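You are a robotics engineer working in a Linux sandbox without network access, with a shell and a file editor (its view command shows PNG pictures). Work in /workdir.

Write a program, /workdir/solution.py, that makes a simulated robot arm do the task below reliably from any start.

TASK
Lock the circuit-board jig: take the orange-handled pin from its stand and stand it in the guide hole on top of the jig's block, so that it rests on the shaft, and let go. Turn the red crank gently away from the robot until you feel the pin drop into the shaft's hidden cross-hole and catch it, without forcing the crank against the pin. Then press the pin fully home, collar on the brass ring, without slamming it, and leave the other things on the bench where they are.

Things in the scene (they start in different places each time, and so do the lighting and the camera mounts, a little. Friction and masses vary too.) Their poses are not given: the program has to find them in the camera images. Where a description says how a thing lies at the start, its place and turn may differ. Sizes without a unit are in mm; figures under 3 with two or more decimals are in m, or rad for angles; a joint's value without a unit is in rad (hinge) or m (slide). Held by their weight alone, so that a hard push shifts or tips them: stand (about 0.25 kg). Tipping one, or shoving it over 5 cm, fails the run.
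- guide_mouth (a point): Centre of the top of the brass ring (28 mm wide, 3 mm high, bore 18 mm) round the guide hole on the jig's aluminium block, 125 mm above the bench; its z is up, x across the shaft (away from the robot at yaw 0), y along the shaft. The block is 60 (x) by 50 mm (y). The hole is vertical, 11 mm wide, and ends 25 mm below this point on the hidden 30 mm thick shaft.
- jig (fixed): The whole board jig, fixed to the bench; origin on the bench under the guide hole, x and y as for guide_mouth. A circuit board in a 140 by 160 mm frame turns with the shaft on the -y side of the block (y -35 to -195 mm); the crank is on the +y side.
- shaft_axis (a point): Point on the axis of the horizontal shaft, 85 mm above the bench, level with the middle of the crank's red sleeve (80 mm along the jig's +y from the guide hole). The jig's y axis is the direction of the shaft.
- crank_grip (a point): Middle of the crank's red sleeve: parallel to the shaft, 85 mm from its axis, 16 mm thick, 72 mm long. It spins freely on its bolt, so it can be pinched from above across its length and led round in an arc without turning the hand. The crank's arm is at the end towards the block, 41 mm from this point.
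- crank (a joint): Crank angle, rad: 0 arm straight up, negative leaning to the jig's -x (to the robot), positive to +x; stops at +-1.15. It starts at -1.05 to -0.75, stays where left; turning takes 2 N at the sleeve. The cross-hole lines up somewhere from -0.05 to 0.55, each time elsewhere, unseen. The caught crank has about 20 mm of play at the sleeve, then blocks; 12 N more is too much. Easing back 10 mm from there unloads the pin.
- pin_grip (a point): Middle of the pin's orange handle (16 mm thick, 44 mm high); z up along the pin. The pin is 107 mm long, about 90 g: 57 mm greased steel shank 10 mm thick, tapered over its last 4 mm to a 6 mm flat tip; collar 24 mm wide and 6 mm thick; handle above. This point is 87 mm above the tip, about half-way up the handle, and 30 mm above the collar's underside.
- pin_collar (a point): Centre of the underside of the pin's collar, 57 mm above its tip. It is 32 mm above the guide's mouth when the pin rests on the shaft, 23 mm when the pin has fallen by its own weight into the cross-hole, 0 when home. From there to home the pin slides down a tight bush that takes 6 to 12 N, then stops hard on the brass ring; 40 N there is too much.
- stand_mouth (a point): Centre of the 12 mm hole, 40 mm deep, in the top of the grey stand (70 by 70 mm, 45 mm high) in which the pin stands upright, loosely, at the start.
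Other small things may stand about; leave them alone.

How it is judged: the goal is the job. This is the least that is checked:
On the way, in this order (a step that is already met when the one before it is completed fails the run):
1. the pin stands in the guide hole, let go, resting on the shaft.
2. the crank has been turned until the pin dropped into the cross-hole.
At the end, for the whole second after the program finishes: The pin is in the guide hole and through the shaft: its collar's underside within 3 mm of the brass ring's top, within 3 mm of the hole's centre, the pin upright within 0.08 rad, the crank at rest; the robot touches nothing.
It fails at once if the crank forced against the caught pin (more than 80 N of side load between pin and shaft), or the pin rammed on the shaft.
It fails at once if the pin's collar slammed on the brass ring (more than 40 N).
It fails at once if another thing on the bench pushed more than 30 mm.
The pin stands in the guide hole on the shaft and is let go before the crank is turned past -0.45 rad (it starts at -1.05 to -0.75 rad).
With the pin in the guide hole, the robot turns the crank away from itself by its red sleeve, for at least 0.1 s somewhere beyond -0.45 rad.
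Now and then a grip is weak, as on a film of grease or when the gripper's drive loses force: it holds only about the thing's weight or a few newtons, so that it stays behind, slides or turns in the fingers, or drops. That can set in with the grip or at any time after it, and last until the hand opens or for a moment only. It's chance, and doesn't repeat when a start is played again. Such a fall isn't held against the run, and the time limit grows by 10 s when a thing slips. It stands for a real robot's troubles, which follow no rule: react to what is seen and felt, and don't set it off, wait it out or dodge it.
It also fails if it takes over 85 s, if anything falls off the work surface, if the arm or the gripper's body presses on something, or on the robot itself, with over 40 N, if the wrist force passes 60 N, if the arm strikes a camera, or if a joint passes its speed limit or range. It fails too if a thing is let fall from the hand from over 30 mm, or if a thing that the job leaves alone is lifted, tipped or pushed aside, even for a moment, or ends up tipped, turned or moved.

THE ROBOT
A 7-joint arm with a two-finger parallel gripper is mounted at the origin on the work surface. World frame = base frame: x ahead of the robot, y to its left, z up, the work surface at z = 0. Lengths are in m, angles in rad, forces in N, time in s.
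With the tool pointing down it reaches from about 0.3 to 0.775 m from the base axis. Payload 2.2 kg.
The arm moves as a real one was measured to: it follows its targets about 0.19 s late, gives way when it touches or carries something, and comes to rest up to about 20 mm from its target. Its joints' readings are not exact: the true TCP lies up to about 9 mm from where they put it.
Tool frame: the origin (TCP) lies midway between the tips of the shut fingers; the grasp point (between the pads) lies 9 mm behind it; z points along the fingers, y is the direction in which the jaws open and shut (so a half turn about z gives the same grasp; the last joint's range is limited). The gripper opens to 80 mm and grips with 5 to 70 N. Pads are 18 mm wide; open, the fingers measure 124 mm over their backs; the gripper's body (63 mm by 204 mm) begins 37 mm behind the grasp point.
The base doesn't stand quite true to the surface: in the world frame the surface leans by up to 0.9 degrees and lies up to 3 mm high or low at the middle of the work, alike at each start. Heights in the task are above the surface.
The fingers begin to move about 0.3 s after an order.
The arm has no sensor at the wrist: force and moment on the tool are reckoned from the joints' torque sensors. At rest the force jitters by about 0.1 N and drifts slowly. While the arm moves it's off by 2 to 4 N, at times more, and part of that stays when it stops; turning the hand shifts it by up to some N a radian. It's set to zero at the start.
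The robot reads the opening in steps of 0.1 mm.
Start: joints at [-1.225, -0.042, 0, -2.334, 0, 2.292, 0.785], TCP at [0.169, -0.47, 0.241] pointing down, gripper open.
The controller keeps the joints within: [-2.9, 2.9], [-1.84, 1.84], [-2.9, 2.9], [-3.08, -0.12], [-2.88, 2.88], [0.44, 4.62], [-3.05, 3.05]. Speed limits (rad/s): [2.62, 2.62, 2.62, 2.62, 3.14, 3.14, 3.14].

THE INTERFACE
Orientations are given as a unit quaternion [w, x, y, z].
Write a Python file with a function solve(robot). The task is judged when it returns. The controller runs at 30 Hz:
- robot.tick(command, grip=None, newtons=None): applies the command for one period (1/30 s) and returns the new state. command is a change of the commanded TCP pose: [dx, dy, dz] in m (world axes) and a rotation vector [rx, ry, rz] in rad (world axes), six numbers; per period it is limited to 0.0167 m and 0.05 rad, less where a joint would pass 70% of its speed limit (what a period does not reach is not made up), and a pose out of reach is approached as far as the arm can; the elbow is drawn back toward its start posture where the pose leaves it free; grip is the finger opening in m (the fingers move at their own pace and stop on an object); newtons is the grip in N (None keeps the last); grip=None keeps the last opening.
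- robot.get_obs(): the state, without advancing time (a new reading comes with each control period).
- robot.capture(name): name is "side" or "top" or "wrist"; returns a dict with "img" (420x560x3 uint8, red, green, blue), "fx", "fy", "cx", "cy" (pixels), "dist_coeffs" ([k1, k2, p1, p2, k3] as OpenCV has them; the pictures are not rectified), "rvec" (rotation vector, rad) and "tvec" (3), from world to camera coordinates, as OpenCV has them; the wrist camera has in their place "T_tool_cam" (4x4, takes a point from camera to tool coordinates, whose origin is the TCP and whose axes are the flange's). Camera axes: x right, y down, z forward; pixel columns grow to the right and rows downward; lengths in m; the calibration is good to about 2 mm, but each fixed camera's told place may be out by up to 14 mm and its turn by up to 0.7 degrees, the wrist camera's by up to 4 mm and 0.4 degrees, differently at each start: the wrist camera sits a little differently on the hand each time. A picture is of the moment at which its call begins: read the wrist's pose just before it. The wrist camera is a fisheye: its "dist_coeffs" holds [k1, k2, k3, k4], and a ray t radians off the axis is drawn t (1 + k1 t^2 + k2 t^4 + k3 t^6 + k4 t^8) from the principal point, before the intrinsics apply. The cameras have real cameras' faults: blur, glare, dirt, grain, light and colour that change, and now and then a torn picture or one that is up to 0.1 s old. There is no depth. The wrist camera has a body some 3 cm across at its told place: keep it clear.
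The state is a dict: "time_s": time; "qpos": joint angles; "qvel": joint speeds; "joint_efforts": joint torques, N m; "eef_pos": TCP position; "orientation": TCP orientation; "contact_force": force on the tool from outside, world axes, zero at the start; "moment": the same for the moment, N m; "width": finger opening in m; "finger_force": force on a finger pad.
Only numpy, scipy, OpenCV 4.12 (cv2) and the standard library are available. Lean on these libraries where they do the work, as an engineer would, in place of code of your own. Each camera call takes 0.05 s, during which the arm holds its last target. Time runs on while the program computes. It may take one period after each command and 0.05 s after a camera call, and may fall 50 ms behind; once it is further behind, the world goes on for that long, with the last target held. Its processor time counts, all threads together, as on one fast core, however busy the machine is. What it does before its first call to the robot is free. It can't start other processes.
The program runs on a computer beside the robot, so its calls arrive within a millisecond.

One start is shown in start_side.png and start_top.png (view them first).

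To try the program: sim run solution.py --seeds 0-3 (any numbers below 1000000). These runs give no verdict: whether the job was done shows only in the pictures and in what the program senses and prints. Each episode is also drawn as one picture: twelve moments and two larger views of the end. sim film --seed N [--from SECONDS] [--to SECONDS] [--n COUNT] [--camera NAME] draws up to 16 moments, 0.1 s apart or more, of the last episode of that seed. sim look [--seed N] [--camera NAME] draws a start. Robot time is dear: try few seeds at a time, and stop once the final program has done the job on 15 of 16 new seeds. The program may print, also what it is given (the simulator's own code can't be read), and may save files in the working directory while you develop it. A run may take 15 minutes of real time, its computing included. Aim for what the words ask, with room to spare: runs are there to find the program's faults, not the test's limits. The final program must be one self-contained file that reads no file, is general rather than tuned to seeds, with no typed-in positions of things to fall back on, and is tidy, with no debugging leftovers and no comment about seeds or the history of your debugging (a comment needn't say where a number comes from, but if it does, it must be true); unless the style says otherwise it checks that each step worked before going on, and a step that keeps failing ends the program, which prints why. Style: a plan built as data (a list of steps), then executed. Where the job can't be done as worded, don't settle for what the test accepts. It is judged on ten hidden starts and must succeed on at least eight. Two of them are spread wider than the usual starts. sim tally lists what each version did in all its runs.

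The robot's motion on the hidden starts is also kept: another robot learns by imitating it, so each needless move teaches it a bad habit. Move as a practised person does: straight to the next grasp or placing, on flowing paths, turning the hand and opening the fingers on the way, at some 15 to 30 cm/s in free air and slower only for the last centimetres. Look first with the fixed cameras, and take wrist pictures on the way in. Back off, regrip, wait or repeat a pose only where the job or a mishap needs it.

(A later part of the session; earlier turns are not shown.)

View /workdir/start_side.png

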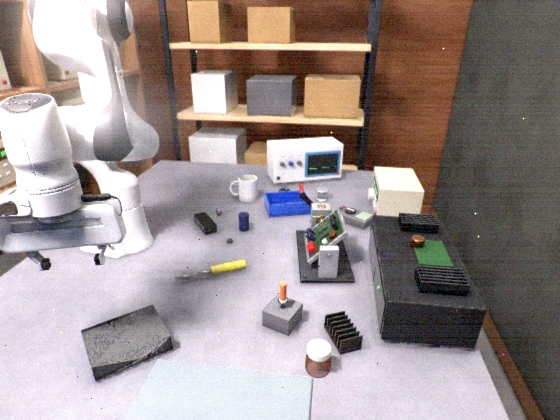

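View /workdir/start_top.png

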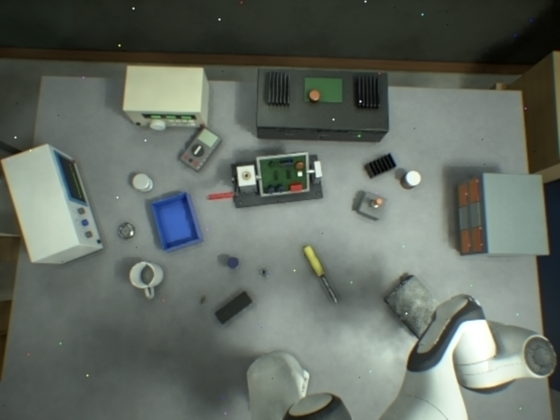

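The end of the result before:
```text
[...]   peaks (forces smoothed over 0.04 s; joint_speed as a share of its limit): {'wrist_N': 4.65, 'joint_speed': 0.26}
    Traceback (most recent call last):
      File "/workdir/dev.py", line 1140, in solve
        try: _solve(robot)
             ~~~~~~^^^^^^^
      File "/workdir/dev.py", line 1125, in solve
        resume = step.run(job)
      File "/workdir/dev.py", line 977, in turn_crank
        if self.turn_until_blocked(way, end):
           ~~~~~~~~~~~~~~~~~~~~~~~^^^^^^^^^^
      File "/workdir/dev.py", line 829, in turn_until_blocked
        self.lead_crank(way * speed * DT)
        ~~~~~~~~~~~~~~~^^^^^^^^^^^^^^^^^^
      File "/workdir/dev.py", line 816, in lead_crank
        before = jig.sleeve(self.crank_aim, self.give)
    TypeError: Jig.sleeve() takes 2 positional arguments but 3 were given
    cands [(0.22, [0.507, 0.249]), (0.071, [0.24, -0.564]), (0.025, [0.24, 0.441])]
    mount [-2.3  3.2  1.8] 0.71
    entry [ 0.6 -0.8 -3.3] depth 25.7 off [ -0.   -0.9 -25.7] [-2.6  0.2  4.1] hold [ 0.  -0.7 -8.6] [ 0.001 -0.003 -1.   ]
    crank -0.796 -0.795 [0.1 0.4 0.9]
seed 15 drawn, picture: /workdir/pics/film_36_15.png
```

```bash
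cd /workdir; sed -i 's/def sleeve(self, angle):/def sleeve(self, angle, outward=0.0):/; s/+ CRANK_R \* spoke)/+ (CRANK_R + outward) * spoke)/' p_head.py
cat > go.sh <<'E'
cat p_head.py p_fit.py p_arm.py p_job.py p_dbg.py $EXTRA > dev.py
for s in "$@"; do sim run dev.py --seeds $s | grep -v '^1 run\|printed:' | sed 's/(forces smoothed.*limit)//' | tee d/out; mv d/run.pkl d/run$s.pkl; grep -q Traceback d/out && break; done
E
for s in 9 14; do python3 sh.py $s | grep stand | cut -c1-190; python3 lg.py $s 3 stand; done; bash go.sh 20 21 22
```

```text
26 stand the pin in the guide 9.44 v0.05 [621.  74. 219.] | held [-0.5 -0.2 -8.9] [-0.001 -0.005] 0.58 | block [617.   70.5 123.9] 0.97
27 stand the pin in the guide 9.69 v0.03 [618.  71. 211.] | held [-0.5 -0.2 -8.8] [ 0.003 -0.006] 0.55 | block [617.1  70.5 124.3] 0.98
28 stand the pin in the guide 9.94 v0.04 [616.  72. 202.] | held [-0.5 -0.4 -8.6] [ 0.006 -0.005] 0.51 | block [617.2  70.7 124.7] 0.95
29 stand the pin in the guide 10.19 v0.03 [617.  71. 193.] | held [-0.4 -0.5 -8.8] [-0.001 -0.005] 0.59
30 stand the pin in the guide 10.44 v0.03 [616.  71. 184.] | held [-0.4 -0.4 -8.9] [-0.001 -0.006] 0.68
31 stand the pin in the guide 10.62 v0.01 [617.  72. 181.] | held [-0.4 -0.4 -9. ] [-0.002 -0.005] 0.68
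stand  9.38 [621.3  74.3 222.4] aim [-4.2 -2.8 -8.2] miss [-2.8 -1.3 -1.2] tr [1. 2. 2.] F [-5.7  2.4 -2.3] [-6. -5.] w15.0 f45
stand  9.53 [619.3  73.4 215.8] aim [-2.5 -2.1 -6.7] miss [-1.7 -1.8 -0.2] tr [1. 1. 3.] F [-5.1  1.  -2.4] [-4. -5.] w15.0 f45
stand  9.62 [618.4  71.6 213. ] aim [-1.6 -0.3 -7.4] miss [-1.2 -0.4 -0.9] tr [1. 2. 1.] F [-5.4  0.7 -1.9] [-3. -5.] w15.0 f45
stand  9.78 [617.4  71.  208.1] aim [-0.6  0.4 -7.6] miss [-0.5  0.1 -1.1] tr [0. 2. 0.] F [-6.4  1.1 -1.1] [ 1. -3.] w15.0 f45
stand  9.88 [616.2  71.7 204.1] aim [ 0.6 -0.2 -7.1] miss [ 0.6 -0.4 -0.5] tr [2. 1. 1.] F [-5.6  0.7 -1.3] [-1. -3.] w15.0 f45
stand  10.03 [616.7  71.6 198.5] aim [ 0.1 -0.1 -6.9] miss [ 0.  -0.2 -0.2] tr [-0.  1.  1.] F [-6.   1.9 -3.3] [ 2. -2.] w15.0 f45
stand  10.12 [616.5  71.  195.1] aim [ 0.3  0.5 -6.9] miss [ 0.3  0.4 -0.3] tr [0. 1. 1.] F [-6.   1.4 -2.5] [-0. -2.] w15.0 f45
stand  10.28 [616.5  71.3 189.8] aim [ 0.3  0.2 -6.9] miss [ 0.3  0.2 -0.3] tr [0. 1. 1.] F [-5.9  1.7 -2.1] [ 1. -1.] w15.0 f45
stand  10.38 [616.4  71.5 186.4] aim [ 0.4  0.1 -6.2] miss [ 0.4  0.1 -0.3] tr [0. 1. 1.] F [-5.4  1.1 -2.9] [ 1. -1.] w15.0 f45
stand  10.53 [616.3  71.5 181.5] aim [ 0.5 -0.  -4.5] miss [ 0.5 -0.   0.1] tr [0. 1. 1.] F [-6.   1.9 -3.4] [ 0. -0.] w15.0 f45
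stand  10.62 [616.9  71.6 180.7] aim [-0.1 -0.1 -0.1] miss [-0.1 -0.1 -0.1] tr [0. 1. 1.] F [-6.6  1.7  0.2] [3. 0.] w15.0 f45
stand  10.78 [616.9  71.6 180.6] aim [-0.2 -0.1 -0.1] miss [-0.2 -0.1 -0.1] tr [0. 1. 1.] F [-6.7  1.8  0.3] [3. 2.] w15.0 f45
stand  10.88 [616.9  71.6 180.6] aim [-0.2 -0.1 -0. ] miss [-0.2 -0.1 -0. ] tr [0. 1. 1.] F [-6.8  1.8  0.7] [3. 2.] w15.0 f45
stand  10.97 [617.   71.6 180.6] aim [-0.2 -0.1 -0. ] miss [-0.2 -0.1 -0. ] tr [0. 1. 1.] F [-6.8  1.6  1.1] [3. 3.] w15.0 f45
stand  11.07 [616.9  71.7 180.5] aim [-0.2 -0.2  0. ] miss [-0.2 -0.2  0. ] tr [0. 1. 1.] F [-6.3  1.6 -1.7] [3. 4.] w21.2 f0
22 stand the pin in the guide 8.41 v0.03 [551.  38. 222.] | held [ 0.3 -0.5 -8.1] [-0.008  0.   ] 0.75 | block [549.1  34.6 127.8] 0.87
23 stand the pin in the guide 8.66 v0.04 [553.  33. 215.] | held [ 0.3 -0.5 -7.9] [-0.007  0.   ] 0.80 | block [548.9  35.  127.8] 0.98
24 stand the pin in the guide 8.91 v0.01 [551.  33. 207.] | held [ 0.3 -0.5 -8.1] [-0.002  0.001] 0.69 | block [549.  35. 128.] 0.81
25 stand the pin in the guide 9.16 v0.01 [551.  34. 207.] | held [ 0.3 -0.4 -8.3] [-0.004  0.   ] 0.71 | block [549.   34.7 127.5] 0.82
26 stand the pin in the guide 9.41 v0.01 [550.  34. 205.] | held [ 0.3 -0.4 -8.2] [-0.002 -0.   ] 0.69 | block [548.9  34.7 127.2] 0.82
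27 stand the pin in the guide 9.66 v0.03 [549.  34. 200.] | held [ 0.3 -0.4 -8.3] [-0.003  0.   ] 0.64
28 stand the pin in the guide 9.91 v0.04 [549.  34. 190.] | held [ 0.4 -0.4 -8.5] [-0.007  0.001] 0.77
29 stand the pin in the guide 10.16 v0.02 [549.  34. 182.] | held [ 0.4 -0.4 -8.5] [-0.007  0.   ] 0.84
30 stand the pin in the guide 10.41 v0.01 [549.  34. 179.] | held [  0.4  -0.3 -10. ] [-0.012  0.001] 0.87
31 stand the pin in the guide 10.66 v0.00 [550.  34. 177.] | held [  0.4  -0.4 -10.8] [-0.01   0.001] 0.93
32 stand the pin in the guide 10.78 v0.00 [550.  34. 177.] | held [  0.4  -0.4 -10.7] [-0.012  0.001] 0.91
stand  8.34 [550.5  38.6 224.3] aim [-0.8 -4.3 -6.5] miss [-1.1 -2.3  0.1] tr [ 6. -2.  3.] F [-1.1  3.6 -0.1] [-3. -9.] w15.0 f45
stand  8.49 [551.7  36.  220.3] aim [-2.1 -2.1 -7.6] miss [-1.9 -1.5 -1.5] tr [ 5. -2.  2.] F [-1.2  3.3  0.5] [ -3. -10.] w15.0 f45
stand  8.59 [553.2  33.5 217.9] aim [-3.6  0.5 -8.6] miss [-3.4  0.6 -2.4] tr [2. 0. 0.] F [-0.   2.8 -0. ] [  1. -10.] w15.0 f45
stand  8.74 [552.   32.7 211.5] aim [-2.4  1.4 -4. ] miss [-2.2  1.1 -0.6] tr [ 2. -0.  2.] F [-0.2  2.7 -0.2] [ -1. -11.] w15.0 f45
stand  8.84 [551.3  32.9 208.2] aim [-1.7  1.2 -1. ] miss [-1.7  1.   0.7] tr [1. 0. 3.] F [-0.9  3.2 -0.5] [ -0. -11.] w15.0 f45
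stand  8.99 [551.1  32.9 207.4] aim [-1.5  1.2 -0.3] miss [-1.5  1.1 -0.1] tr [0. 1. 1.] F [-0.8  3.1 -1. ] [ -0. -11.] w15.0 f45
stand  9.09 [551.2  33.4 207.3] aim [-1.6  0.8 -0.1] miss [-1.6  0.7 -0.3] tr [-1.  1.  1.] F [-0.5  2.8 -0.4] [  1. -10.] w15.0 f45
stand  9.24 [550.3  33.9 206.1] aim [-0.7  0.2 -1.3] miss [-0.7  0.3  0.7] tr [-0.  1.  1.] F [-0.1  2.5 -0.9] [-0. -8.] w15.0 f45
stand  9.34 [550.2  33.8 205.6] aim [-0.6  0.3 -3.8] miss [-0.6  0.3  0.3] tr [-1.  1.  1.] F [-0.5  2.6 -0.3] [ 1. -7.] w15.0 f45
stand  9.49 [549.   34.  203.4] aim [ 0.5  0.1 -6.7] miss [ 0.6  0.1 -0.6] tr [-0.  1.  1.] F [-0.2  2.2 -0. ] [ 2. -5.] w15.0 f45
stand  9.59 [548.2  34.1 201.3] aim [ 1.3  0.1 -8.2] miss [ 1.3  0.1 -1.5] tr [1. 1. 1.] F [-0.6  2.6 -0. ] [ 2. -5.] w15.0 f45
stand  9.74 [548.8  34.2 196.6] aim [ 0.8 -0.1 -8.7] miss [ 0.8 -0.1 -1.9] tr [-0.  1.  1.] F [-1.2  2.5  0.9] [ 4. -4.] w15.0 f45
stand  9.84 [548.7  34.2 192.8] aim [ 0.8 -0.1 -8.4] miss [ 0.8 -0.1 -1.6] tr [-0.  1.  1.] F [-0.9  2.1 -0.7] [ 3. -4.] w15.0 f45
stand  9.99 [548.7  34.2 187.1] aim [ 0.9 -0.1 -5.9] miss [ 0.9 -0.1 -0.9] tr [-0.  1.  1.] F [-1.7  3.2 -1.3] [ 4. -4.] w15.0 f45
stand  10.09 [548.8  34.2 184.1] aim [ 0.8 -0.1 -5.2] miss [ 0.8 -0.1 -0.8] tr [-0.  1.  1.] F [-0.4  2.9 -1.3] [ 3. -4.] w15.0 f45
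stand  10.24 [548.8  34.2 180.6] aim [ 0.8 -0.1 -5. ] miss [ 0.8 -0.1 -0.9] tr [-0.  1.  1.] F [-0.4  1.9 -0.6] [ 3. -4.] w15.0 f45
stand  10.34 [549.   34.2 179. ] aim [ 0.5 -0.1 -5.6] miss [ 0.5 -0.1 -1.5] tr [-0.  1.  1.] F [-0.3  1.6  0.5] [ 4. -4.] w15.7 f7
stand  10.49 [549.3  34.2 177.7] aim [ 0.3 -0.1 -7.6] miss [ 0.3 -0.1 -3.5] tr [-0.  1.  1.] F [-0.8  1.3  0.4] [ 5. -4.] w15.7 f7
stand  10.59 [549.6  34.3 177.4] aim [-0.  -0.1 -9.5] miss [-0.  -0.1 -5.3] tr [-0.  1.  1.] F [-1.2  1.2  3.3] [ 7. -3.] w15.0 f45
stand  10.74 [549.9  34.3 177.3] aim [ -0.4  -0.2 -12.7] miss [-0.4 -0.2 -8.5] tr [-0.  1.  1.] F [-1.9  1.1  5.2] [10. -3.] w15.0 f45
stand  10.89 [550.   34.2 177.4] aim [-0.5 -0.1 -0.1] miss [-0.5 -0.1 -0.1] tr [-0.  1.  1.] F [-1.9  1.2  2.6] [10. -3.] w15.0 f45
stand  10.99 [550.   34.2 177.4] aim [-0.5 -0.1 -0.1] miss [-0.5 -0.1 -0.1] tr [-0.  1.  1.] F [-1.9  1.4  2.6] [10. -2.] w15.0 f45
stand  11.09 [550.   34.3 177.4] aim [-0.5 -0.1 -0.1] miss [-0.5 -0.1 -0.1] tr [-0.  1.  1.] F [-1.9  1.5  2.6] [10. -2.] w15.0 f45
stand  11.19 [550.   34.3 177.4] aim [-0.5 -0.1 -0.1] miss [-0.5 -0.1 -0.1] tr [-0.  1.  1.] F [-0.9  1.5 -0.4] [10. -2.] w18.4 f0
stand  11.29 [550.   34.4 177.4] aim [-0.5 -0.3 -0.1] miss [-0.5 -0.3 -0.1] tr [-0.  1.  1.] F [-0.6  1.7  0. ] [10. -2.] w27.5 f0
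seed 20: ran (23.81 s, 0.41 s of it while the program computed)
  peaks : {'wrist_N': 14.9, 'joint_speed': 0.28}
    cands [(0.241, [0.369, 0.207]), (0.012, [0.657, -0.318]), (0.011, [0.603, 0.27])]
    mount [-1.4 -0.8  0.9] 0.68
    entry [-0.9  0.3 -3.7] depth 26.2 off [  0.2  -0.4 -26.2] [-0.7  1.2  3.8] hold [ 0.1 -1.  -8.4] [-0.007 -0.005 -1.   ]
    crank -0.812 -0.797 [0.4 0.  0.2]
    caught 0.731 rise 3.8 push 5.1 True
    eased 12.5
    travel 22.0 stop 3.3 gap 5.9 sliding 8.0
    The jig is locked after 22.5 s.
seed 20 drawn, picture: /workdir/pics/film_37_20.png
seed 21: ran (23.43 s, 0.42 s of it while the program computed)
  peaks : {'wrist_N': 17.03, 'joint_speed': 0.36}
    cands [(0.185, [0.618, 0.393]), (0.07, [0.24, -0.576]), (0.044, [0.603, -0.387])]
    mount [-1.5 -0.2  0.2] 0.73
    entry [ 0.1 -0.4 -3.1] depth 22.8 off [  0.6  -0.1 -22.8] [ 0.2 -1.   4.6] hold [ -0.1   0.1 -10.3] [ 0.014 -0.003 -1.   ]
    crank -0.804 -0.799 [-0.1 -0.3  0.2]
    caught 0.348 rise 3.7 push 4.7 True
    eased 11.8
    travel 22.4 stop 0.7 gap -1.9 sliding 9.0
    The jig is locked after 22.1 s.
seed 21 drawn, picture: /workdir/pics/film_38_21.png
seed 22: ran (23.02 s, 0.41 s of it while the program computed)
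  peaks : {'wrist_N': 14.62, 'joint_speed': 0.37}
    cands [(0.244, [0.48, 0.411]), (0.046, [0.24, -0.579]), (0.03, [0.546, -0.339])]
    mount [ 1.7 -0.6 -2. ] 0.71
    entry [ 1.9  0.  -3.8] depth 23.6 off [  0.8   0.2 -23.6] [-3.  -1.   6.2] hold [ -0.2  -0.1 -10.4] [ 0.004 -0.001 -1.   ]
    crank -0.784 -0.775 [ 0.1 -0.3  0.2]
    caught 0.359 rise 3.5 push 5.5 True
    eased 12.5
    travel 22.5 stop 0.8 gap -0.7 sliding 10.1
    The jig is locked after 21.7 s.
seed 22 drawn, picture: /workdir/pics/film_39_22.png
```

```bash
cd /workdir; python3 - <<'E'
s=open('p_job.py').read()
a=s.index("    def collar_gap");b=s.index("    # ---- the fingers")
s=s[:a]+'''    def collar_gap(self):
        """Height of the collar above the ring (NaN if unseen), from the handle's parallax against the block."""
        jig, gaps = self.jig, []
        home = jig.mouth + (GRIP_H - COLLAR_H) * UP

        def hidden(view, points):
            return self.behind_hand(view, points) | behind_pin(view.eye, points, home, np.eye(3))

        for _ in range(3):
            self.arm.wait(0.06, trimmed=Arm.FREE)
            view = self.arm.look()
            seen = self.sight(view, handle_edges, home, np.eye(3), 0.014)
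            mouth, _, share = fit_pose(view, block_edges, jig.mouth, about_z(jig.yaw),
                                       [0.005, 0.005, FIXED, FIXED, FIXED, 0.02], hidden)
            if seen and share > 0.5:
                ray = seen[0] - view.eye
                gaps.append((view.eye - home)[2] + ray[2] * ((mouth - view.eye)[:2] @ ray[:2]) / (ray[:2] @ ray[:2]))
        return np.median(gaps) if gaps else np.nan

'''+s[b:]
s=s.replace('''            pose = pin_in_world(*self.hold(), *view.tool)
            for radius, low, high in (SHANK, COLLAR, HANDLE):
                hidden |= in_line_with(view.eye, points, *pose, radius + 0.002, low - 0.004, high)
''','''            hidden |= behind_pin(view.eye, points, *pin_in_world(*self.hold(), *view.tool))
''').replace('''class Job:''','''def behind_pin(eye, points, grip, R):
    return np.any([in_line_with(eye, points, grip, R, radius + 0.002, low - 0.004, high)
                   for radius, low, high in (SHANK, COLLAR, HANDLE)], axis=0)


class Job:''').replace('''        if share > 0.5:
            self.holds''','''        if share > 0.45:
            self.holds''')
open('p_job.py','w').write(s)
E
cat > x_drop.py <<'E'
_step = Arm.step; X = {}
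def step(self, *a, **k):
    if STEP[0] == "carry the pin" and "done" not in X:
        X.setdefault("p", self.pos.copy())
        if "t" not in X and np.linalg.norm((self.pos - X["p"])[:2]) > 0.010: X["t"] = self.time
        if "t" in X:
            self.opening = 0.021 if self.time < X["t"] + 0.13 else 0.0
            if self.opening == 0: X["done"] = 1
    _step(self, *a, **k)
Arm.step = step
E
cat > x_stay.py <<'E'
_step = Arm.step; X = {}
def step(self, *a, **k):
    if STEP[0] == "carry the pin" and "done" not in X:
        X.setdefault("t", self.time)
        self.opening = 0.0175 if self.time < X["t"] + 0.7 else 0.0
        if self.opening == 0: X["done"] = 1
        _step(self, *a, **k); self.squeeze = 45
    else: _step(self, *a, **k)
Arm.step = step
_init = Job.__init__
def init(self, r): _init(self, r); self.nudges = [0.006] + self.nudges
Job.__init__ = init
_t = Job.turn_until_blocked
def t(self, way, end):
    if "c" not in X: X["c"] = 1; _t(self, way, -0.09); return True
    return _t(self, way, end)
Job.turn_until_blocked = t
E
EXTRA=x_drop.py bash go.sh 8; EXTRA=x_stay.py bash go.sh 20
```

```text
seed 8: ran (12.24 s, 0.41 s of it while the program computed)
  peaks : {'wrist_N': 3.21, 'joint_speed': 0.31}
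    cands [(0.234, [0.525, 0.339]), (0.025, [0.423, 0.459]), (0.022, [0.654, -0.285])]
    mount [0.4 1.  0.5] 0.8
    4.7 s, take the pin: the hand met something on its way
    weak 8.6 1.3 0.0
    8.8 s, carry the pin: the pin slipped out of the fingers
    lying [0.56  0.095 0.007] [-0.01 -1.   -0.01] 0.76 0.3 [43.6, 4.3]
    lying [0.56  0.095 0.008] [-0.01 -1.   -0.01] 0.78 0.31 [44.6, 4.9]
    10.9 s, pick up the fallen pin: the fallen pin lies too close to the jig to be picked up
    Giving up, because the fallen pin lies too close to the jig to be picked up.
seed 8 drawn, picture: /workdir/pics/film_40_8.png
seed 20: ran (35.11 s, 0.39 s of it while the program computed)
  peaks : {'wrist_N': 24.47, 'joint_speed': 0.28}
    cands [(0.241, [0.369, 0.207]), (0.012, [0.657, -0.318]), (0.011, [0.603, 0.27])]
    mount [-1.5 -0.8  1. ] 0.68
    weak 5.8 0.6 0.0
    6.7 s, carry the pin: the grip weakened as the pin was lifted
    entry [-0.5  0.1 -3.4] depth 3.4 off [ 0.3 -0.  -3.4] [-1.3  0.   5.1] hold [ 0.4 -1.  -9.1] [-0.017 -0.002 -1.   ]
    12.0 s, stand the pin in the guide: the pin did not go down the guide hole
    entry [-1.4  0.3 -3.9] depth 25.1 off [ -0.   -0.4 -25.1] [0.3 2.2 3.4] hold [ 0.3 -0.9 -9.3] [-0.02  -0.002 -1.   ]
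    crank -0.808 -0.796 [ 0.7 -0.7 -0.1]
    eased 21.1
    travel 1.2 stop 33.8 gap 34.0 sliding 20.5
    22.6 s, press the pin home: the pin does not go down into the cross-hole
    crank -0.292 -0.295 [ 0.5 -0.  -0.1]
    caught 0.731 rise 3.7 push 6.7 True
    eased 11.7
    travel 22.1 stop 2.6 gap 4.1 sliding 8.2
    The jig is locked after 33.7 s.
seed 20 drawn, picture: /workdir/pics/film_41_20.png
```

```bash
cd /workdir; python3 lg.py 8 4 "take the pin" carry| cut -c1-150; python3 sh.py 20 | tail -4;python3 fin.py 20; python3 - <<'E'
import pickle,numpy as np
for s in (1,3,5,6,8,9,11,12,14,15,18,20,21,22):
    L=pickle.load(open(f'/workdir/d/run{s}.pkl','rb'))[0]
    F=np.array([l[3]['contact_force'] for l in L if l[0] in('take the pin','carry the pin')])
    d=[np.linalg.norm(F[i-3:i].mean(0)-np.median(F[max(0,i-30):i-6],0)) for i in range(12,len(F))]
    print(s,abs(F).max(0).round(1),round(max(d),1))
E
```

View /workdir/pics/film_40_8.png

View /workdir/a.png

```text
take t 0.64 [ 169.3 -469.9  237.3] aim [3.  6.9 0.1] miss [3.  6.8 0.1] tr [0. 0. 0.] F [ 0.3 -0.  -0.1] [-3.  7.] w80.5 f0
take t 0.82 [ 171.9 -467.5  235.3] aim [15.4 38.7  2.7] miss [ 3.2 11.   2.2] tr [ 5. 17.  3.] F [-1.9 -2.8  0.8] [-1.  2.] w80.5 f0
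take t 1.01 [ 193.8 -431.3  232.4] aim [ 8.8 37.2  6.2] miss [-7.4  0.3  5.6] tr [-9.  6.  8.] F [ 1.6  1.9 -0.5] [-11.  15.] w80.5 f0
take t 1.14 [ 204.4 -403.9  239.2] aim [11.6 40.3 -0.1] miss [-6.6 -1.2 -0.7] tr [-6. 11.  2.] F [ 0.9  0.9 -0.4] [-10.   4.] w80.5 f0
take t 1.32 [ 213.2 -364.7  241.1] aim [21.3 43.2 -1.5] miss [ 1.6 -1.5 -2.1] tr [-1. 10.  3.] F [ 0.5 -0.3 -0.6] [-5.  2.] w80.5 f0
take t 1.51 [ 238.4 -318.8  240.2] aim [14.9 40.  -0.1] miss [-4.7 -4.7 -0.6] tr [-12.   3.   4.] F [ 3.7  1.9 -1.2] [-3.  0.] w80.5 f0
take t 1.64 [ 248.7 -290.   240.7] aim [19.6 45.3 -0.3] miss [-0.8 -1.1 -0.7] tr [-5.  8.  3.] F [ 3.1  0.9 -1. ] [-1. -7.] w80.5 f0
take t 1.77 [ 262.7 -257.4  240.6] aim [20.7 47.   0. ] miss [ 0.1  0.1 -0.3] tr [-8.  7.  3.] F [ 3.6 -0.   0.6] [ 9. -8.] w79.3 f0
take t 1.91 [ 279.9 -220.8  240.7] aim [18.6 44.6  0.1] miss [-2.  -2.1 -0.1] tr [-11.   3.   3.] F [5.1 0.3 0.4] [  7. -13.] w68.1 f0
take t 2.04 [ 292.7 -187.3  241.1] aim [20.8 45.3 -0.3] miss [ 0.3 -1.3 -0.3] tr [-7.  5.  2.] F [ 5.9 -0.3 -0.6] [ 9. -8.] w54.9 f0
take t 2.17 [ 306.8 -153.8  241.8] aim [21.7 46.  -1.1] miss [ 1.2 -0.5 -1. ] tr [-7.  4.  1.] F [ 7.3  1.2 -0.4] [ 9. -7.] w46.7 f0
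take t 2.31 [ 321.7 -117.7  241.5] aim [21.8 44.1 -1. ] miss [ 1.4 -2.4 -0.8] tr [-7.  1.  1.] F [ 8.6  3.4 -1.1] [ 8. -6.] w46.1 f0
take t 2.44 [332.4 -84.3 241. ] aim [26.2 44.8 -0.8] miss [ 5.8 -1.6 -0.4] tr [-0.  2.  1.] F [ 9.1  3.2 -0.2] [ 7. -5.] w45.9 f0
take t 2.58 [345.3 -51.2 242.3] aim [28.4 46.  -2.6] miss [ 7.9 -0.5 -2. ] tr [ 4.  2. -2.] F [6.4 3.1 0.8] [ 6. -5.] w45.9 f0
take t 2.71 [361.3 -17.3 243.4] aim [27.3 46.2 -4.4] miss [ 6.9 -0.3 -3.5] tr [ 6.  1. -4.] F [8.2 2.7 0.9] [ 1. -3.] w45.9 f0
take t 2.84 [378.5  16.2 241.6] aim [25.2 46.9 -3.5] miss [ 4.8  0.5 -2.4] tr [ 8.  2. -4.] F [ 8.8  4.2 -0.3] [-0.  3.] w45.9 f0
take t 2.98 [395.1  50.8 239.3] aim [23.6 46.5 -2.3] miss [ 3.2  0.1 -0.9] tr [10.  1. -4.] F [ 9.2  5.5 -1.3] [-5. 11.] w45.9 f0
take t 3.11 [412.1  84.4 238.1] aim [21.7 47.1 -2.5] miss [ 1.2  0.6 -0.7] tr [10.  3. -5.] F [9.  6.9 0.5] [-4.  7.] w45.9 f0
take t 3.24 [427.3 118.6 236.3] aim [21.4 47.1 -2.5] miss [ 1.   0.7 -0.2] tr [12.  2. -5.] F [ 9.9  6.9 -0.5] [-5.  7.] w45.9 f0
take t 3.38 [443.  151.9 234.7] aim [20.8 47.9 -3.2] miss [ 0.4  1.5 -0.3] tr [11.  4. -5.] F [ 6.1  7.9 -0.3] [-3.  0.] w45.9 f0
take t 3.56 [464.1 199.3 231.3] aim [18.2 45.1 -4.1] miss [-1.  -0.9  0.1] tr [ 9.  0. -5.] F [ 8.9  9.7 -0.5] [2. 4.] w45.9 f0
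take t 3.69 [478.3 229.2 227.2] aim [18.8 51.5 -4.8] miss [-1.1  2.9  1.2] tr [10.  8. -3.] F [ 8.8 10.2 -1.5] [8. 4.] w45.9 f0
take t 3.88 [496.8 277.5 222.8] aim [19.  45.5 -9.9] miss [-0.7 -0.3 -0.3] tr [10.  3. -5.] F [ 7.   9.2 -0.2] [4. 8.] w45.9 f0
take t 4.06 [514.4 322.2 213.2] aim [ 11.   22.  -16.6] miss [-0.5 -3.5 -0.6] tr [ 8. -1. -5.] F [ 5.7 10.4 -0.7] [3. 7.] w45.9 f0
take t 4.19 [523.6 340.6 198.6] aim [  2.1   3.3 -35. ] miss [-1.5 -3.7 -0.1] tr [ 7. -1. -5.] F [ 7.8 12.4  0.2] [-7.  5.] w45.9 f0
take t 4.38 [527.1 340.8 164.1] aim [ 5.3 10.1 19.4] miss [-0.1  2.2 19.3] tr [0. 0. 0.] F [ 7.8  9.6 -1.1] [-21.  -9.] w45.9 f0
take t 4.51 [530.1 344.8 159.7] aim [ 2.4  6.1 23.7] miss [-0.2  2.4 23.7] tr [0. 0. 0.] F [ 7.8  8.5 -1.4] [-22.  -7.] w45.9 f0
take t 4.64 [534.9 349.8 171.2] aim [-2.4  1.1 12.3] miss [-3.1  0.1 12.3] tr [0. 0. 0.] F [ 6.6 10.   0.7] [-8. -5.] w45.9 f0
take t 4.78 [536.1 351.2 177.2] aim [-3.8 -0.6  3.3] miss [-3.6 -0.3  6.1] tr [-3. -0.  3.] F [ 6.9 10.8  0.4] [-0. -6.] w45.9 f0
take t 4.96 [535.3 352.  177.5] aim [ -4.2  -2.8 -15. ] miss [-3.  -1.2  1.2] tr [-5. -2.  4.] F [ 7.3 11.1  1. ] [-3. -4.] w45.9 f0
take t 5.14 [530.5 347.7 166.5] aim [ -1.4  -0.9 -32.4] miss [ 0.5  1.5 -5.1] tr [-3.  2. -2.] F [8.4 9.9 1.9] [ -7. -11.] w45.9 f0
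take t 5.28 [527.1 345.6 147.1] aim [  0.8  -0.3 -29.8] miss [ 2.6  2.  -3.8] tr [-2.  1. -1.] F [7.8 9.  0.8] [-5. -7.] w45.9 f0
take t 5.46 [526.2 343.9 118.7] aim [  0.7   0.1 -15.9] miss [1.9 1.6 1.5] tr [-2.  3.  3.] F [7.5 9.7 1.3] [-8. -4.] w45.9 f0
take t 5.64 [526.3 343.9 103.1] aim [-0.2 -0.7 -9.9] miss [0.6 0.2 0.5] tr [-1.  2.  1.] F [ 8.3 10.5 -0.7] [-4. -1.] w45.9 f0
take t 5.78 [525.8 343.6  96.6] aim [-0.2 -0.9 -8.6] miss [ 0.5 -0.2 -1.1] tr [-1.  2. -1.] F [ 7.8  9.6 -0.5] [-2. -1.] w45.9 f0
take t 5.96 [525.7 342.7  89. ] aim [-0.6 -0.4 -5.5] miss [-0.   0.1 -0.8] tr [-1.  3. -0.] F [7.9 8.9 0.7] [ 1. -2.] w45.9 f0
take t 6.09 [525.5 342.8  85.1] aim [-0.6 -0.5 -2.3] miss [-0.3 -0.3 -0.3] tr [-1.  2. -0.] F [7.3 7.6 0.3] [ 2. -1.] w45.9 f0
take t 6.22 [525.1 342.5  83. ] aim [-0.1 -0.2 -0.2] miss [-0.1 -0.2  0. ] tr [-1.  2. -0.] F [ 8.3  6.9 -0.4] [ 1. -2.] w45.9 f0
take t 6.36 [525.1 342.9  82.8] aim [-0.2 -0.7 -0.1] miss [-0.2 -0.7 -0.3] tr [-1.  1. -1.] F [8.1 7.8 0. ] [ 1. -1.] w42.6 f0
take t 6.49 [525.1 342.7  82.6] aim [-0.2 -0.5  0.2] miss [-0.2 -0.5 -0. ] tr [-1.  2. -1.] F [ 8.4  7.5 -0. ] [ 1. -1.] w30.2 f0
take t 6.62 [525.2 342.4  82.4] aim [-0.3 -0.2  0.4] miss [-0.3 -0.2  0.3] tr [-1.  2. -1.] F [ 8.5  7.4 -0.1] [ 0. -0.] w17.0 f0
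carry  6.76 [525.3 342.5  82.3] aim [-0.3 -0.3  6.1] miss [-0.3 -0.3  1.1] tr [-2.  1.  1.] F [8.  7.2 2. ] [0. 0.] w15.0 f45
carry  6.94 [525.4 342.8  82.8] aim [-0.4 -0.6 15.9] miss [-0.4 -0.6  5.6] tr [-2.  1.  7.] F [ 8.6  7.3 -2.2] [0. 2.] w15.0 f45
carry  7.12 [528.1 344.3  93. ] aim [-3.1 -2.  19. ] miss [-3.1 -2.   5.3] tr [-6. -2.  9.] F [ 6.8  8.8 -2.1] [10.  9.] w15.0 f45
carry  7.26 [527.5 343.9 105.3] aim [-2.5 -1.6 20.7] miss [-2.5 -1.6  2.9] tr [-6. -2. 10.] F [ 7.9  8.6 -3.5] [6. 5.] w15.0 f45
carry  7.44 [527.6 344.2 125.6] aim [-2.7 -1.9 23.2] miss [-2.7 -1.9 -0.3] tr [-9. -4.  9.] F [ 7.3  8.1 -0.5] [8. 5.] w15.0 f45
carry  7.62 [525.3 342.2 148.3] aim [-0.4  0.  31.4] miss [-0.4  0.   0.4] tr [-7. -3. 10.] F [ 7.2 10.2  0.8] [ 0. -1.] w15.0 f45
carry  7.76 [524.1 341.3 169.6] aim [ 0.8  1.  42.5] miss [0.8 1.  1.6] tr [-7. -2. 13.] F [ 6.9 10.7 -2.3] [ 1. -2.] w15.0 f45
carry  7.94 [523.7 341.1 210.5] aim [ 2.2 -5.  31.1] miss [ 1.3  0.7 -2.8] tr [-6. -2.  7.] F [ 8.2  8.9 -1.3] [ 1. -2.] w15.0 f45
carry  8.12 [524.2 333.8 243.5] aim [  6.9 -31.8  15.1] miss [ 2.3 -1.4 -5.1] tr [-3. -3.  4.] F [ 6.1  8.2 -0.1] [ 2. -3.] w15.0 f45
carry  8.26 [531.3 316.3 255. ] aim [  5.4 -50.5  10.5] miss [-1.6 -4.8 -1.5] tr [-8. -9.  6.] F [ 6.7 12.1 -3.4] [ 4. -2.] w15.0 f45
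carry  8.44 [543.6 265.8 263.7] aim [  0.1 -45.8   5.8] miss [-7.6  4.5  1.4] tr [-15.   2.   7.] F [ 8.3  9.7 -0.7] [-2. -4.] w15.0 f45
carry  8.62 [545.3 220.  270.6] aim [  5.4 -46.1   0.2] miss [-2.1  2.9 -0.8] tr [-12.   0.   4.] F [8.1 7.5 0.8] [-5. -4.] w20.3 f0
carry  8.76 [546.9 188.3 273.4] aim [  9.5 -51.2  -2.9] miss [ 1.8 -0.9 -2.5] tr [-10.  -3.   3.] F [ 7.3 12.9  0.7] [-7. -4.] w10.1 f0
55 take the crank 23.97 v0.05 [537.  26. 169.] | sleev [538.6  21.7 161. ] 0.82
56 press the pin home 33.45 v0.05 [561. -53. 228.] | handl [565.8 -57.5 153.2] 0.85
57 press the pin home 33.57 v0.02 [562. -53. 231.] | handl [565.7 -57.8 152.9] 0.90
58 press the pin home 33.68 v0.01 [563. -53. 233.] | handl [565.7 -57.7 153.1] 0.79
1 [ 7.7 11.1  3.5] 6.1
3 [5.4 4.9 5.1] 5.2
5 [3.3 8.  3.7] 3.7
6 [ 8.1 10.2  4. ] 4.3
8 [10.1 12.9  3.5] 5.7
9 [8.7 6.8 5.4] 4.5
11 [4.  5.9 4.8] 4.8
12 [4.5 3.1 3.3] 3.6
14 [2.8 5.5 4.4] 4.0
15 [6.6 5.5 4.5] 3.5
18 [6.9 7.6 3.6] 4.6
20 [ 6.9 11.7  5. ] 5.1
21 [5.6 3.6 3.7] 5.3
22 [5.  6.3 5.2] 4.7
```

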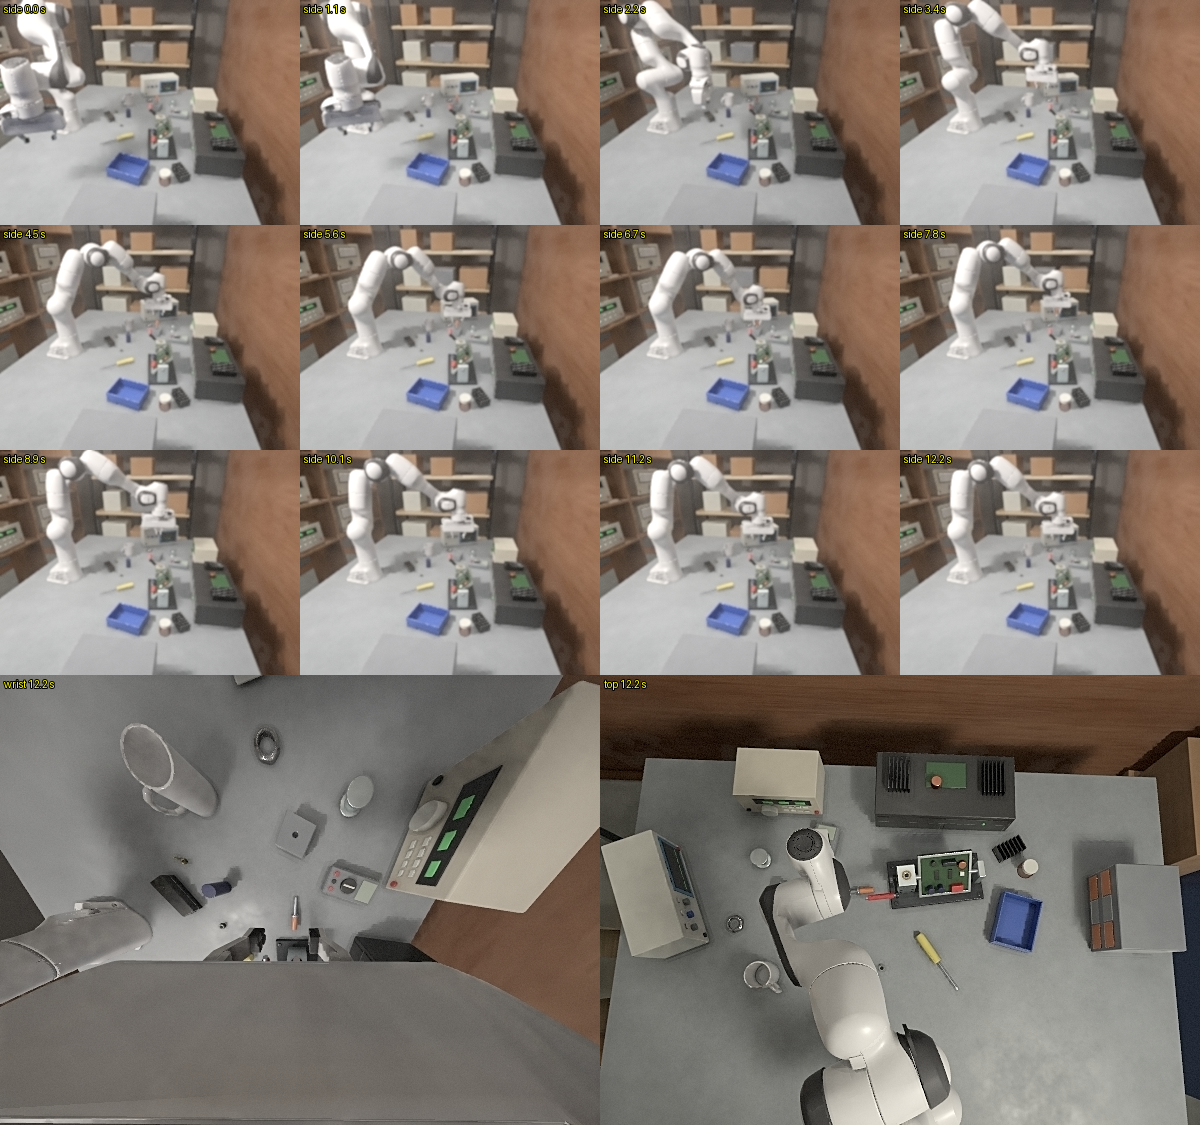

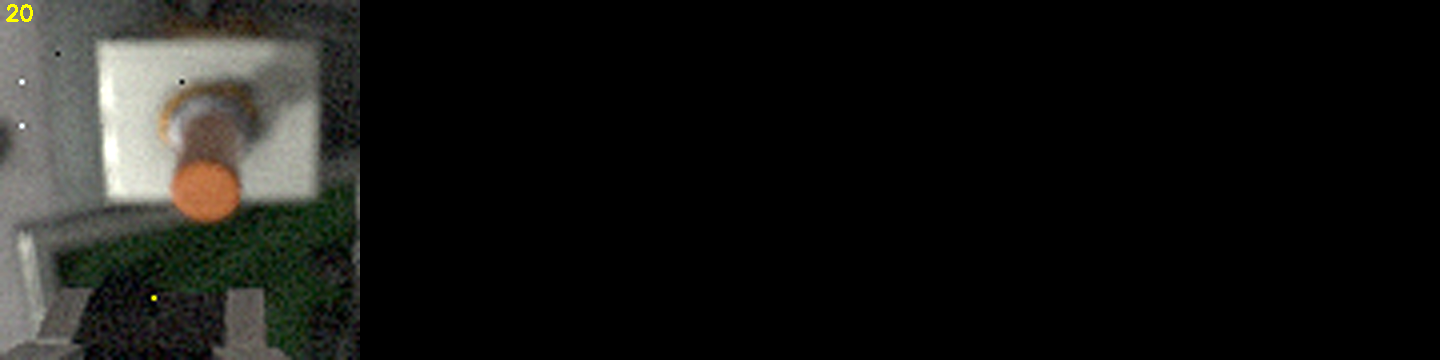

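```bash
cd /workdir; python3 - <<'E'
s=open('p_arm.py').read()
s=s.replace('''            if min(np.linalg.norm(self.force() - rest), np.linalg.norm(self.force())) > BUMP_N:
''','''            rest = rest + 0.05 * (self.force() - rest)       # the reading drifts as the arm moves
            if np.linalg.norm(self.force() - rest) > BUMP_N:
''')
s=s.replace("self.trim += self.KI * dt * active @ miss","self.trim += self.KI * dt * active @ (miss + self.KS * np.r_[miss[:3].clip(-self.KW, self.KW), 0, 0, 0])").replace("    FREE, LEVEL","    KS, KW = 0, 0.001\n    FREE, LEVEL")
open('p_arm.py','w').write(s)
s=open('p_head.py').read().replace("4.5, 3.5, 10, 14, 21","4.5, 3.5, 10, 11, 21");open('p_head.py','w').write(s)
s=open('p_job.py').read()
s=s.replace('''            elif self.pin_top - arm.pos[2] < BUSH''','''            elif arm.pos[2] > home[2] + BUSH_DEPTH + 0.007:
                limit = 8                          # this high, the pin is still resting on the shaft
            elif self.pin_top - arm.pos[2] < BUSH''').replace("sliding = max(sliding, push)","sliding, limit = max(sliding, push), PRESS_N")
open('p_job.py','w').write(s)
s=open('tune.py').read()
s=s.replace("Arm.LAG,Arm.INERTIA=g","Arm.KS,Arm.KW=g").replace("rec(m,18,.035)","E.clear();rec(m,20,.032);e=np.max(E[3:]);E.clear()").replace("out+=[np.mean(E),","out+=[e,np.mean(E),").replace("(.075,[.5,.38,.085],[.6,.05,.215])","(.075,[.5,.38,.085],[.6,.05,.215]),(.06,[.5,-.43,.085],[.55,.07,.215]),(.06,[.6,.38,.085],[.5,.0,.215])")
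s=s[:s.index("    G=[")]+"    G=[(*k,*l) for k in[(.6,4.5,.09),(.8,4.5,.11)] for l in[(0,.001),(.7,.001),(1.5,.001),(.7,.002),(3,.0005)]]\n"+s[s.index("    for r in mp"):]
open('tune.py','w').write(s)
E
python3 tune.py; for s in 22 1 11 14 6; do echo $s; python3 lg.py $s 3 carry stand | grep -B7 -m7 stand | cut -c1-110; done
```

```text
22
carry  8.64 [513.6 147.4 264.4] aim [  7.8 -42.9  -8.4] miss [ 3.   0.3 -0.9] tr [-8.  1.  4.] F [ 1.7  1.4 -0
carry  8.79 [518.2 111.2 258.4] aim [  7.2 -27.4  -9.8] miss [ 2.1  3.  -0.6] tr [-8.  6.  4.] F [0.5 2.  0.5]
carry  8.89 [519.5  92.5 253.6] aim [ 10.5 -18.5 -11. ] miss [ 3.7  4.3 -0.5] tr [-4.  9.  4.] F [ 1.1 -0.7  0
carry  9.04 [522.7  79.8 248.7] aim [ 10.1 -14.4 -14.4] miss [ 5.3 -1.7 -3.7] tr [ 0.  2. -2.] F [2.8 1.2 1.3]
carry  9.14 [525.7  74.1 242.7] aim [  8.4 -12.2 -14.2] miss [ 5.1 -4.1 -3.4] tr [ 1.  0. -1.] F [2.7 3.6 2.1]
carry  9.29 [529.2  63.9 229.9] aim [ 5.6 -4.  -8. ] miss [ 4.3 -0.9  1.1] tr [4. 4. 3.] F [ 4.5  1.  -0.9] [-
carry  9.39 [531.3  60.7 223.4] aim [ 3.7 -1.3 -5.7] miss [ 3.1 -0.1  2.6] tr [4. 3. 3.] F [ 4.7  1.  -0. ] [0
stand  9.49 [531.8  60.3 219.4] aim [ 3.4 -0.9 -5.2] miss [ 3.2 -0.8  1.9] tr [7. 1. 2.] F [5.5 1.6 0.2] [-3. 
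stand  9.64 [534.   59.7 215.5] aim [ 0.8 -0.6 -6.5] miss [ 1.2 -0.8  0. ] tr [6. 2. 2.] F [4.1 2.2 0.4] [ 2. 
stand  9.74 [534.2  58.7 212.4] aim [ 0.6  0.4 -6.8] miss [ 0.9  0.2 -0.4] tr [7. 3. 2.] F [3.4 1.6 0.5] [-1. 
stand  9.89 [535.6  59.1 207.3] aim [-0.9  0.1 -7. ] miss [-0.7 -0.1 -0.5] tr [6. 1. 2.] F [4.  2.2 0.7] [ 1. 
stand  9.99 [535.9  59.6 203.9] aim [-1.3 -0.3 -7.1] miss [-1.1 -0.4 -0.6] tr [6. 1. 1.] F [4.2 1.7 0.7] [-0. 
stand  10.14 [536.6  59.3 199. ] aim [-2.  -0.1 -7.4] miss [-2.  -0.1 -0.7] tr [4. 2. 2.] F [2.5 1.5 1.6] [-1.
stand  10.24 [535.8  59.3 196.3] aim [-1.1 -0.  -8.2] miss [-1.1 -0.  -1.6] tr [5. 2. 2.] F [2.5 1.7 0.1] [-6.
1
carry  8.36 [527.8  -0.3 262.2] aim [ 10.   32.9 -10.8] miss [ 4.9 -1.3 -3.3] tr [ 1. -3.  0.] F [-5.5  7.2 -0
carry  8.46 [529.7  17.4 258.9] aim [ 10.2  29.8 -12.8] miss [ 5.8 -0.1 -3.8] tr [ 3. -2. -1.] F [-5.6  9.  -0
carry  8.61 [531.9  40.1 248.2] aim [ 9.6 21.7 -9.5] miss [ 7.   0.9 -0. ] tr [ 8. -1.  2.] F [-5.9  9.9 -0.5]
carry  8.71 [535.6  52.5 242. ] aim [ 7.  16.5 -9. ] miss [4.9 0.5 1.2] tr [ 8. -2.  2.] F [-5.4  8.7 -0.4] [2
carry  8.86 [540.4  65.1 234.5] aim [ 3.   9.8 -8.8] miss [1.8 1.  0.8] tr [ 7. -0.  1.] F [-5.4  9.3  1. ] [-
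carry  8.96 [542.1  70.6 229.2] aim [ 2.   6.4 -8.5] miss [0.9 1.1 0.9] tr [9. 0. 2.] F [-6.3  9.5 -0.9] [-1. 
carry  9.11 [544.1  75.9 221.8] aim [ 0.4  2.1 -7. ] miss [-0.2  0.5  0.9] tr [ 8. -0.  3.] F [-5.   7.8 -0.8]
stand  9.21 [544.8  76.8 217.7] aim [ 0.4  1.  -6.1] miss [-0.5  1.   0.7] tr [8. 1. 3.] F [-4.7  8.   0.5] [-
stand  9.36 [546.3  77.4 213. ] aim [-0.9  0.6 -6.6] miss [-1.4  0.9 -0.1] tr [7. 1. 2.] F [-5.1  9.   0. ] [-
stand  9.46 [546.5  77.5 210.2] aim [-1.2  0.5 -7.2] miss [-1.4  0.7 -0.8] tr [7. 2. 2.] F [-4.8  8.6 -0.4] [-
stand  9.61 [547.8  78.4 205.4] aim [-2.4 -0.3 -7.2] miss [-2.4 -0.2 -1.1] tr [4. 1. 1.] F [-4.7  9.4  0.6] [0
stand  9.71 [548.1  78.5 202. ] aim [-2.7 -0.5 -4.6] miss [-2.7 -0.5 -0.8] tr [3. 1. 1.] F [-4.1  9.9  0.7] [-
stand  9.86 [547.8  78.1 198. ] aim [-2.4 -0.  -1.3] miss [-2.4 -0.   0.2] tr [2. 1. 1.] F [-6.5  8.9  0.8] [-
stand  9.96 [547.2  78.1 196.9] aim [-1.8 -0.1 -3. ] miss [-1.8 -0.1 -0. ] tr [2. 1. 1.] F [-7.   8.5  0.9] [-
11
carry  9.03 [558.1  37.3 262.8] aim [  2.6 -42.   -7.2] miss [2.2 1.2 0. ] tr [-6.  5.  5.] F [0.5 1.5 0.9] [-
carry  9.13 [558.   14.9 259.8] aim [  2.9 -38.1  -9.6] miss [ 2.5  0.1 -0.7] tr [-5.  4.  4.] F [1.1 1.6 1.6]
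carry  9.28 [556.6 -16.4 255.1] aim [  8.6 -25.2 -12.3] miss [ 4.3  1.5 -2.8] tr [-1.  7.  0.] F [1.8 2.7 0.4]
carry  9.38 [556.6 -30.7 250.8] aim [ 17.2 -21.5 -13.6] miss [ 6.7  0.2 -3.5] tr [ 4.  6. -1.] F [0.5 3.6 2.3]
carry  9.53 [562.9 -44.5 241.1] aim [ 15.3 -15.9 -11.4] miss [ 7.3 -3.6 -1.7] tr [ 8.  0. -0.] F [-0.6  4.4 -0
carry  9.63 [569.6 -52.5 234.1] aim [ 10.6 -11.2  -9.4] miss [ 5.  -3.3  0.1] tr [8. 2. 1.] F [0.7 3.5 0.5] [0
carry  9.78 [577.7 -61.6 224.5] aim [ 3.4 -3.9 -5.5] miss [ 1.3 -1.1  2.3] tr [7. 2. 3.] F [0.9 5.1 2.4] [-0. 
stand  9.88 [579.8 -64.4 219.7] aim [ 2.  -1.5 -4.2] miss [ 0.8 -0.5  2.8] tr [9. 2. 4.] F [-1.3  4.6  2.3] [-
stand  10.03 [582.4 -64.9 216.1] aim [-1.1 -0.9 -5.7] miss [-0.6 -1.2  0.7] tr [ 8. -0.  2.] F [-2.2  5.2  2.4
stand  10.13 [582.9 -65.3 214. ] aim [-1.6 -0.6 -5.9] miss [-1.1 -0.9 -0.6] tr [ 7. -0.  1.] F [-1.1  4.8  2.8
stand  10.28 [583.5 -66.2 209.9] aim [-2.2  0.3 -4.7] miss [-1.9  0.1 -0.6] tr [6. 1. 2.] F [0.3 4.1 3.7] [-1.
stand  10.38 [584.  -66.4 207.7] aim [-2.7  0.4 -3.5] miss [-2.6  0.4 -0.6] tr [4. 1. 2.] F [0.6 4.8 2.6] [-0.
stand  10.53 [584.1 -66.  205.6] aim [-2.8  0.2 -1.6] miss [-2.8  0.1 -0.7] tr [3. 0. 2.] F [0.6 5.  1.8] [-2.
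stand  10.63 [584.4 -66.1 205.1] aim [-3.1  0.2 -3.4] miss [-3.1  0.2 -1.2] tr [1. 1. 2.] F [0.6 4.4 1.8] [-0.
14
carry  7.53 [492.4 113.4 272.1] aim [ 27.5 -31.2  -8.5] miss [ 2.4  2.8 -2.2] tr [ 4.  2. -0.] F [-0.4  1.5 -2
carry  7.62 [506.3  96.2 267.3] aim [ 22.9 -26.4 -10.4] miss [2.1 1.6 0. ] tr [6. 3. 2.] F [-0.5  1.3 -2.9] [-
carry  7.78 [523.4  75.6 258. ] aim [ 14.9 -19.4 -11.7] miss [1.3 0.1 1.6] tr [6. 2. 2.] F [ 0.1  0.7 -2.4] [-
carry  7.88 [530.8  65.7 251.3] aim [ 13.6 -20.  -12.5] miss [ 2.1 -1.7  1.7] tr [8. 1. 2.] F [-0.5  1.3 -1.2]
carry  8.03 [541.5  51.7 241.1] aim [  6.3 -12.1 -10.8] miss [ 0.6 -1.9  1.2] tr [ 6. -1.  2.] F [ 1.5  2.6 -0
carry  8.12 [545.3  43.1 234.3] aim [ 3.6 -6.2 -9. ] miss [0.5 0.3 1.4] tr [7. 3. 4.] F [ 0.4  2.2 -0.3] [-12.
carry  8.28 [549.6  38.8 226.7] aim [-0.2 -3.3 -7. ] miss [-0.9 -1.1  0.8] tr [ 6. -1.  4.] F [ 0.4  2.1 -1.7]
stand  8.38 [550.5  38.4 223.3] aim [-0.9 -4.2 -6.6] miss [-1.  -2.6 -0.2] tr [ 6. -3.  3.] F [-1.4  3.2  0.1]
stand  8.53 [552.3  35.1 219.6] aim [-2.7 -1.1 -8. ] miss [-2.5 -0.7 -1.8] tr [ 3. -1.  1.] F [-0.6  2.9 -0. ]
stand  8.62 [553.2  32.9 216.7] aim [-3.5  1.  -8.1] miss [-3.4  1.  -2.3] tr [1. 0. 0.] F [-0.5  2.7 -0.1] [ 
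stand  8.78 [551.7  32.8 210.2] aim [-2.1  1.3 -2.8] miss [-2.   1.1  0. ] tr [ 2. -0.  2.] F [ 0.   2.7 -0.4]
stand  8.88 [551.2  32.8 207.7] aim [-1.6  1.2 -0.5] miss [-1.5  1.1  0.7] tr [1. 0. 2.] F [-0.9  3.3 -1. ] [ 
stand  9.03 [551.2  33.  207.4] aim [-1.6  1.1 -0.3] miss [-1.6  1.  -0.2] tr [-0.  1.  1.] F [-0.8  3.3 -0.9]
stand  9.12 [551.1  33.6 207. ] aim [-1.5  0.6  0.1] miss [-1.5  0.5 -0.1] tr [-1.  1.  1.] F [-0.7  2.8 -0.6]
6
carry  8.63 [600.1  90.9 265.6] aim [ 15.9 -35.9 -11.6] miss [ 5.2  2.  -3.8] tr [-2.  5. -1.] F [-5.4 -4.9 -0
carry  8.73 [604.7  66.7 260.6] aim [ 15.5 -26.6 -12.2] miss [ 6.5  5.2 -2.7] tr [ 2. 11.  0.] F [-5.6 -7.3  0
carry  8.88 [611.5  46.3 250.1] aim [ 14.8 -20.2  -9.7] miss [6.9 0.3 0.5] tr [7. 5. 2.] F [-6.3 -8.   0. ] [-
carry  8.98 [617.2  38.1 244.4] aim [ 15.4 -18.9  -9.9] miss [ 5.8 -3.7  0.9] tr [8. 1. 2.] F [-5.9 -4.2 -0.4]
carry  9.13 [627.5  23.9 236.9] aim [ 8.6 -9.7 -9.9] miss [ 2.5 -2.1 -0. ] tr [8. 4. 0.] F [-5.2 -7.2 -1.6] [-
carry  9.23 [633.2  16.7 230.9] aim [ 4.3 -4.2 -8.5] miss [0.4 0.1 0.7] tr [8. 6. 2.] F [-5.4 -9.5 -0.7] [0. 1
carry  9.38 [637.1  14.3 222.1] aim [ 0.9 -2.6 -5.3] miss [-0.2 -1.5  2.2] tr [9. 2. 4.] F [ -4.9 -10.1  -1.8]
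stand  9.48 [638.8  14.1 218.8] aim [-0.7 -2.9 -4.2] miss [-1.  -2.5  1.6] tr [8. 0. 4.] F [-4.4 -9.9 -1.6] [-
stand  9.63 [639.3  11.5 216. ] aim [-1.4 -0.8 -6.5] miss [-1.  -0.5 -0.5] tr [8. 2. 2.] F [-4.1 -9.4 -0.9] [-
stand  9.73 [640.2  10.2 214.2] aim [-2.3  0.5 -7.8] miss [-2.   0.6 -2. ] tr [6. 3. 1.] F [-5.1 -8.9 -0.8] [ 
stand  9.88 [641.   11.1 208.9] aim [-3.1 -0.4 -3.7] miss [-2.9 -0.4 -0.8] tr [4. 1. 2.] F [-5.2 -8.4 -1.1] [-
stand  9.98 [641.2  11.3 206. ] aim [-3.3 -0.7 -0.9] miss [-3.2 -0.7  0.3] tr [2. 1. 3.] F [-5.4 -6.8 -1.7] [-
stand  10.13 [641.1  10.5 204.9] aim [-3.3  0.1  0.1] miss [-3.3  0.1  0.2] tr [0. 2. 2.] F [-5.8 -5.8 -0.6] [
stand  10.23 [640.8  10.4 204.4] aim [-3.   0.2  0.6] miss [-3.   0.2  0.5] tr [-1.  1.  2.] F [-5.4 -6.1 -0.5
Traceback (most recent call last):
  File "/workdir/tune.py", line 3, in <module>
    exec(''.join(open(f).read() for f in('p_head.py','p_fit.py','p_arm.py','p_dbg.py')))
    ~~~~^^^^^^^^^^^^^^^^^^^^^^^^^^^^^^^^^^^^^^^^^^^^^^^^^^^^^^^^^^^^^^^^^^^^^^^^^^^^^^^^
  File "<string>", line 619, in <module>
NameError: name 'solve' is not defined
```

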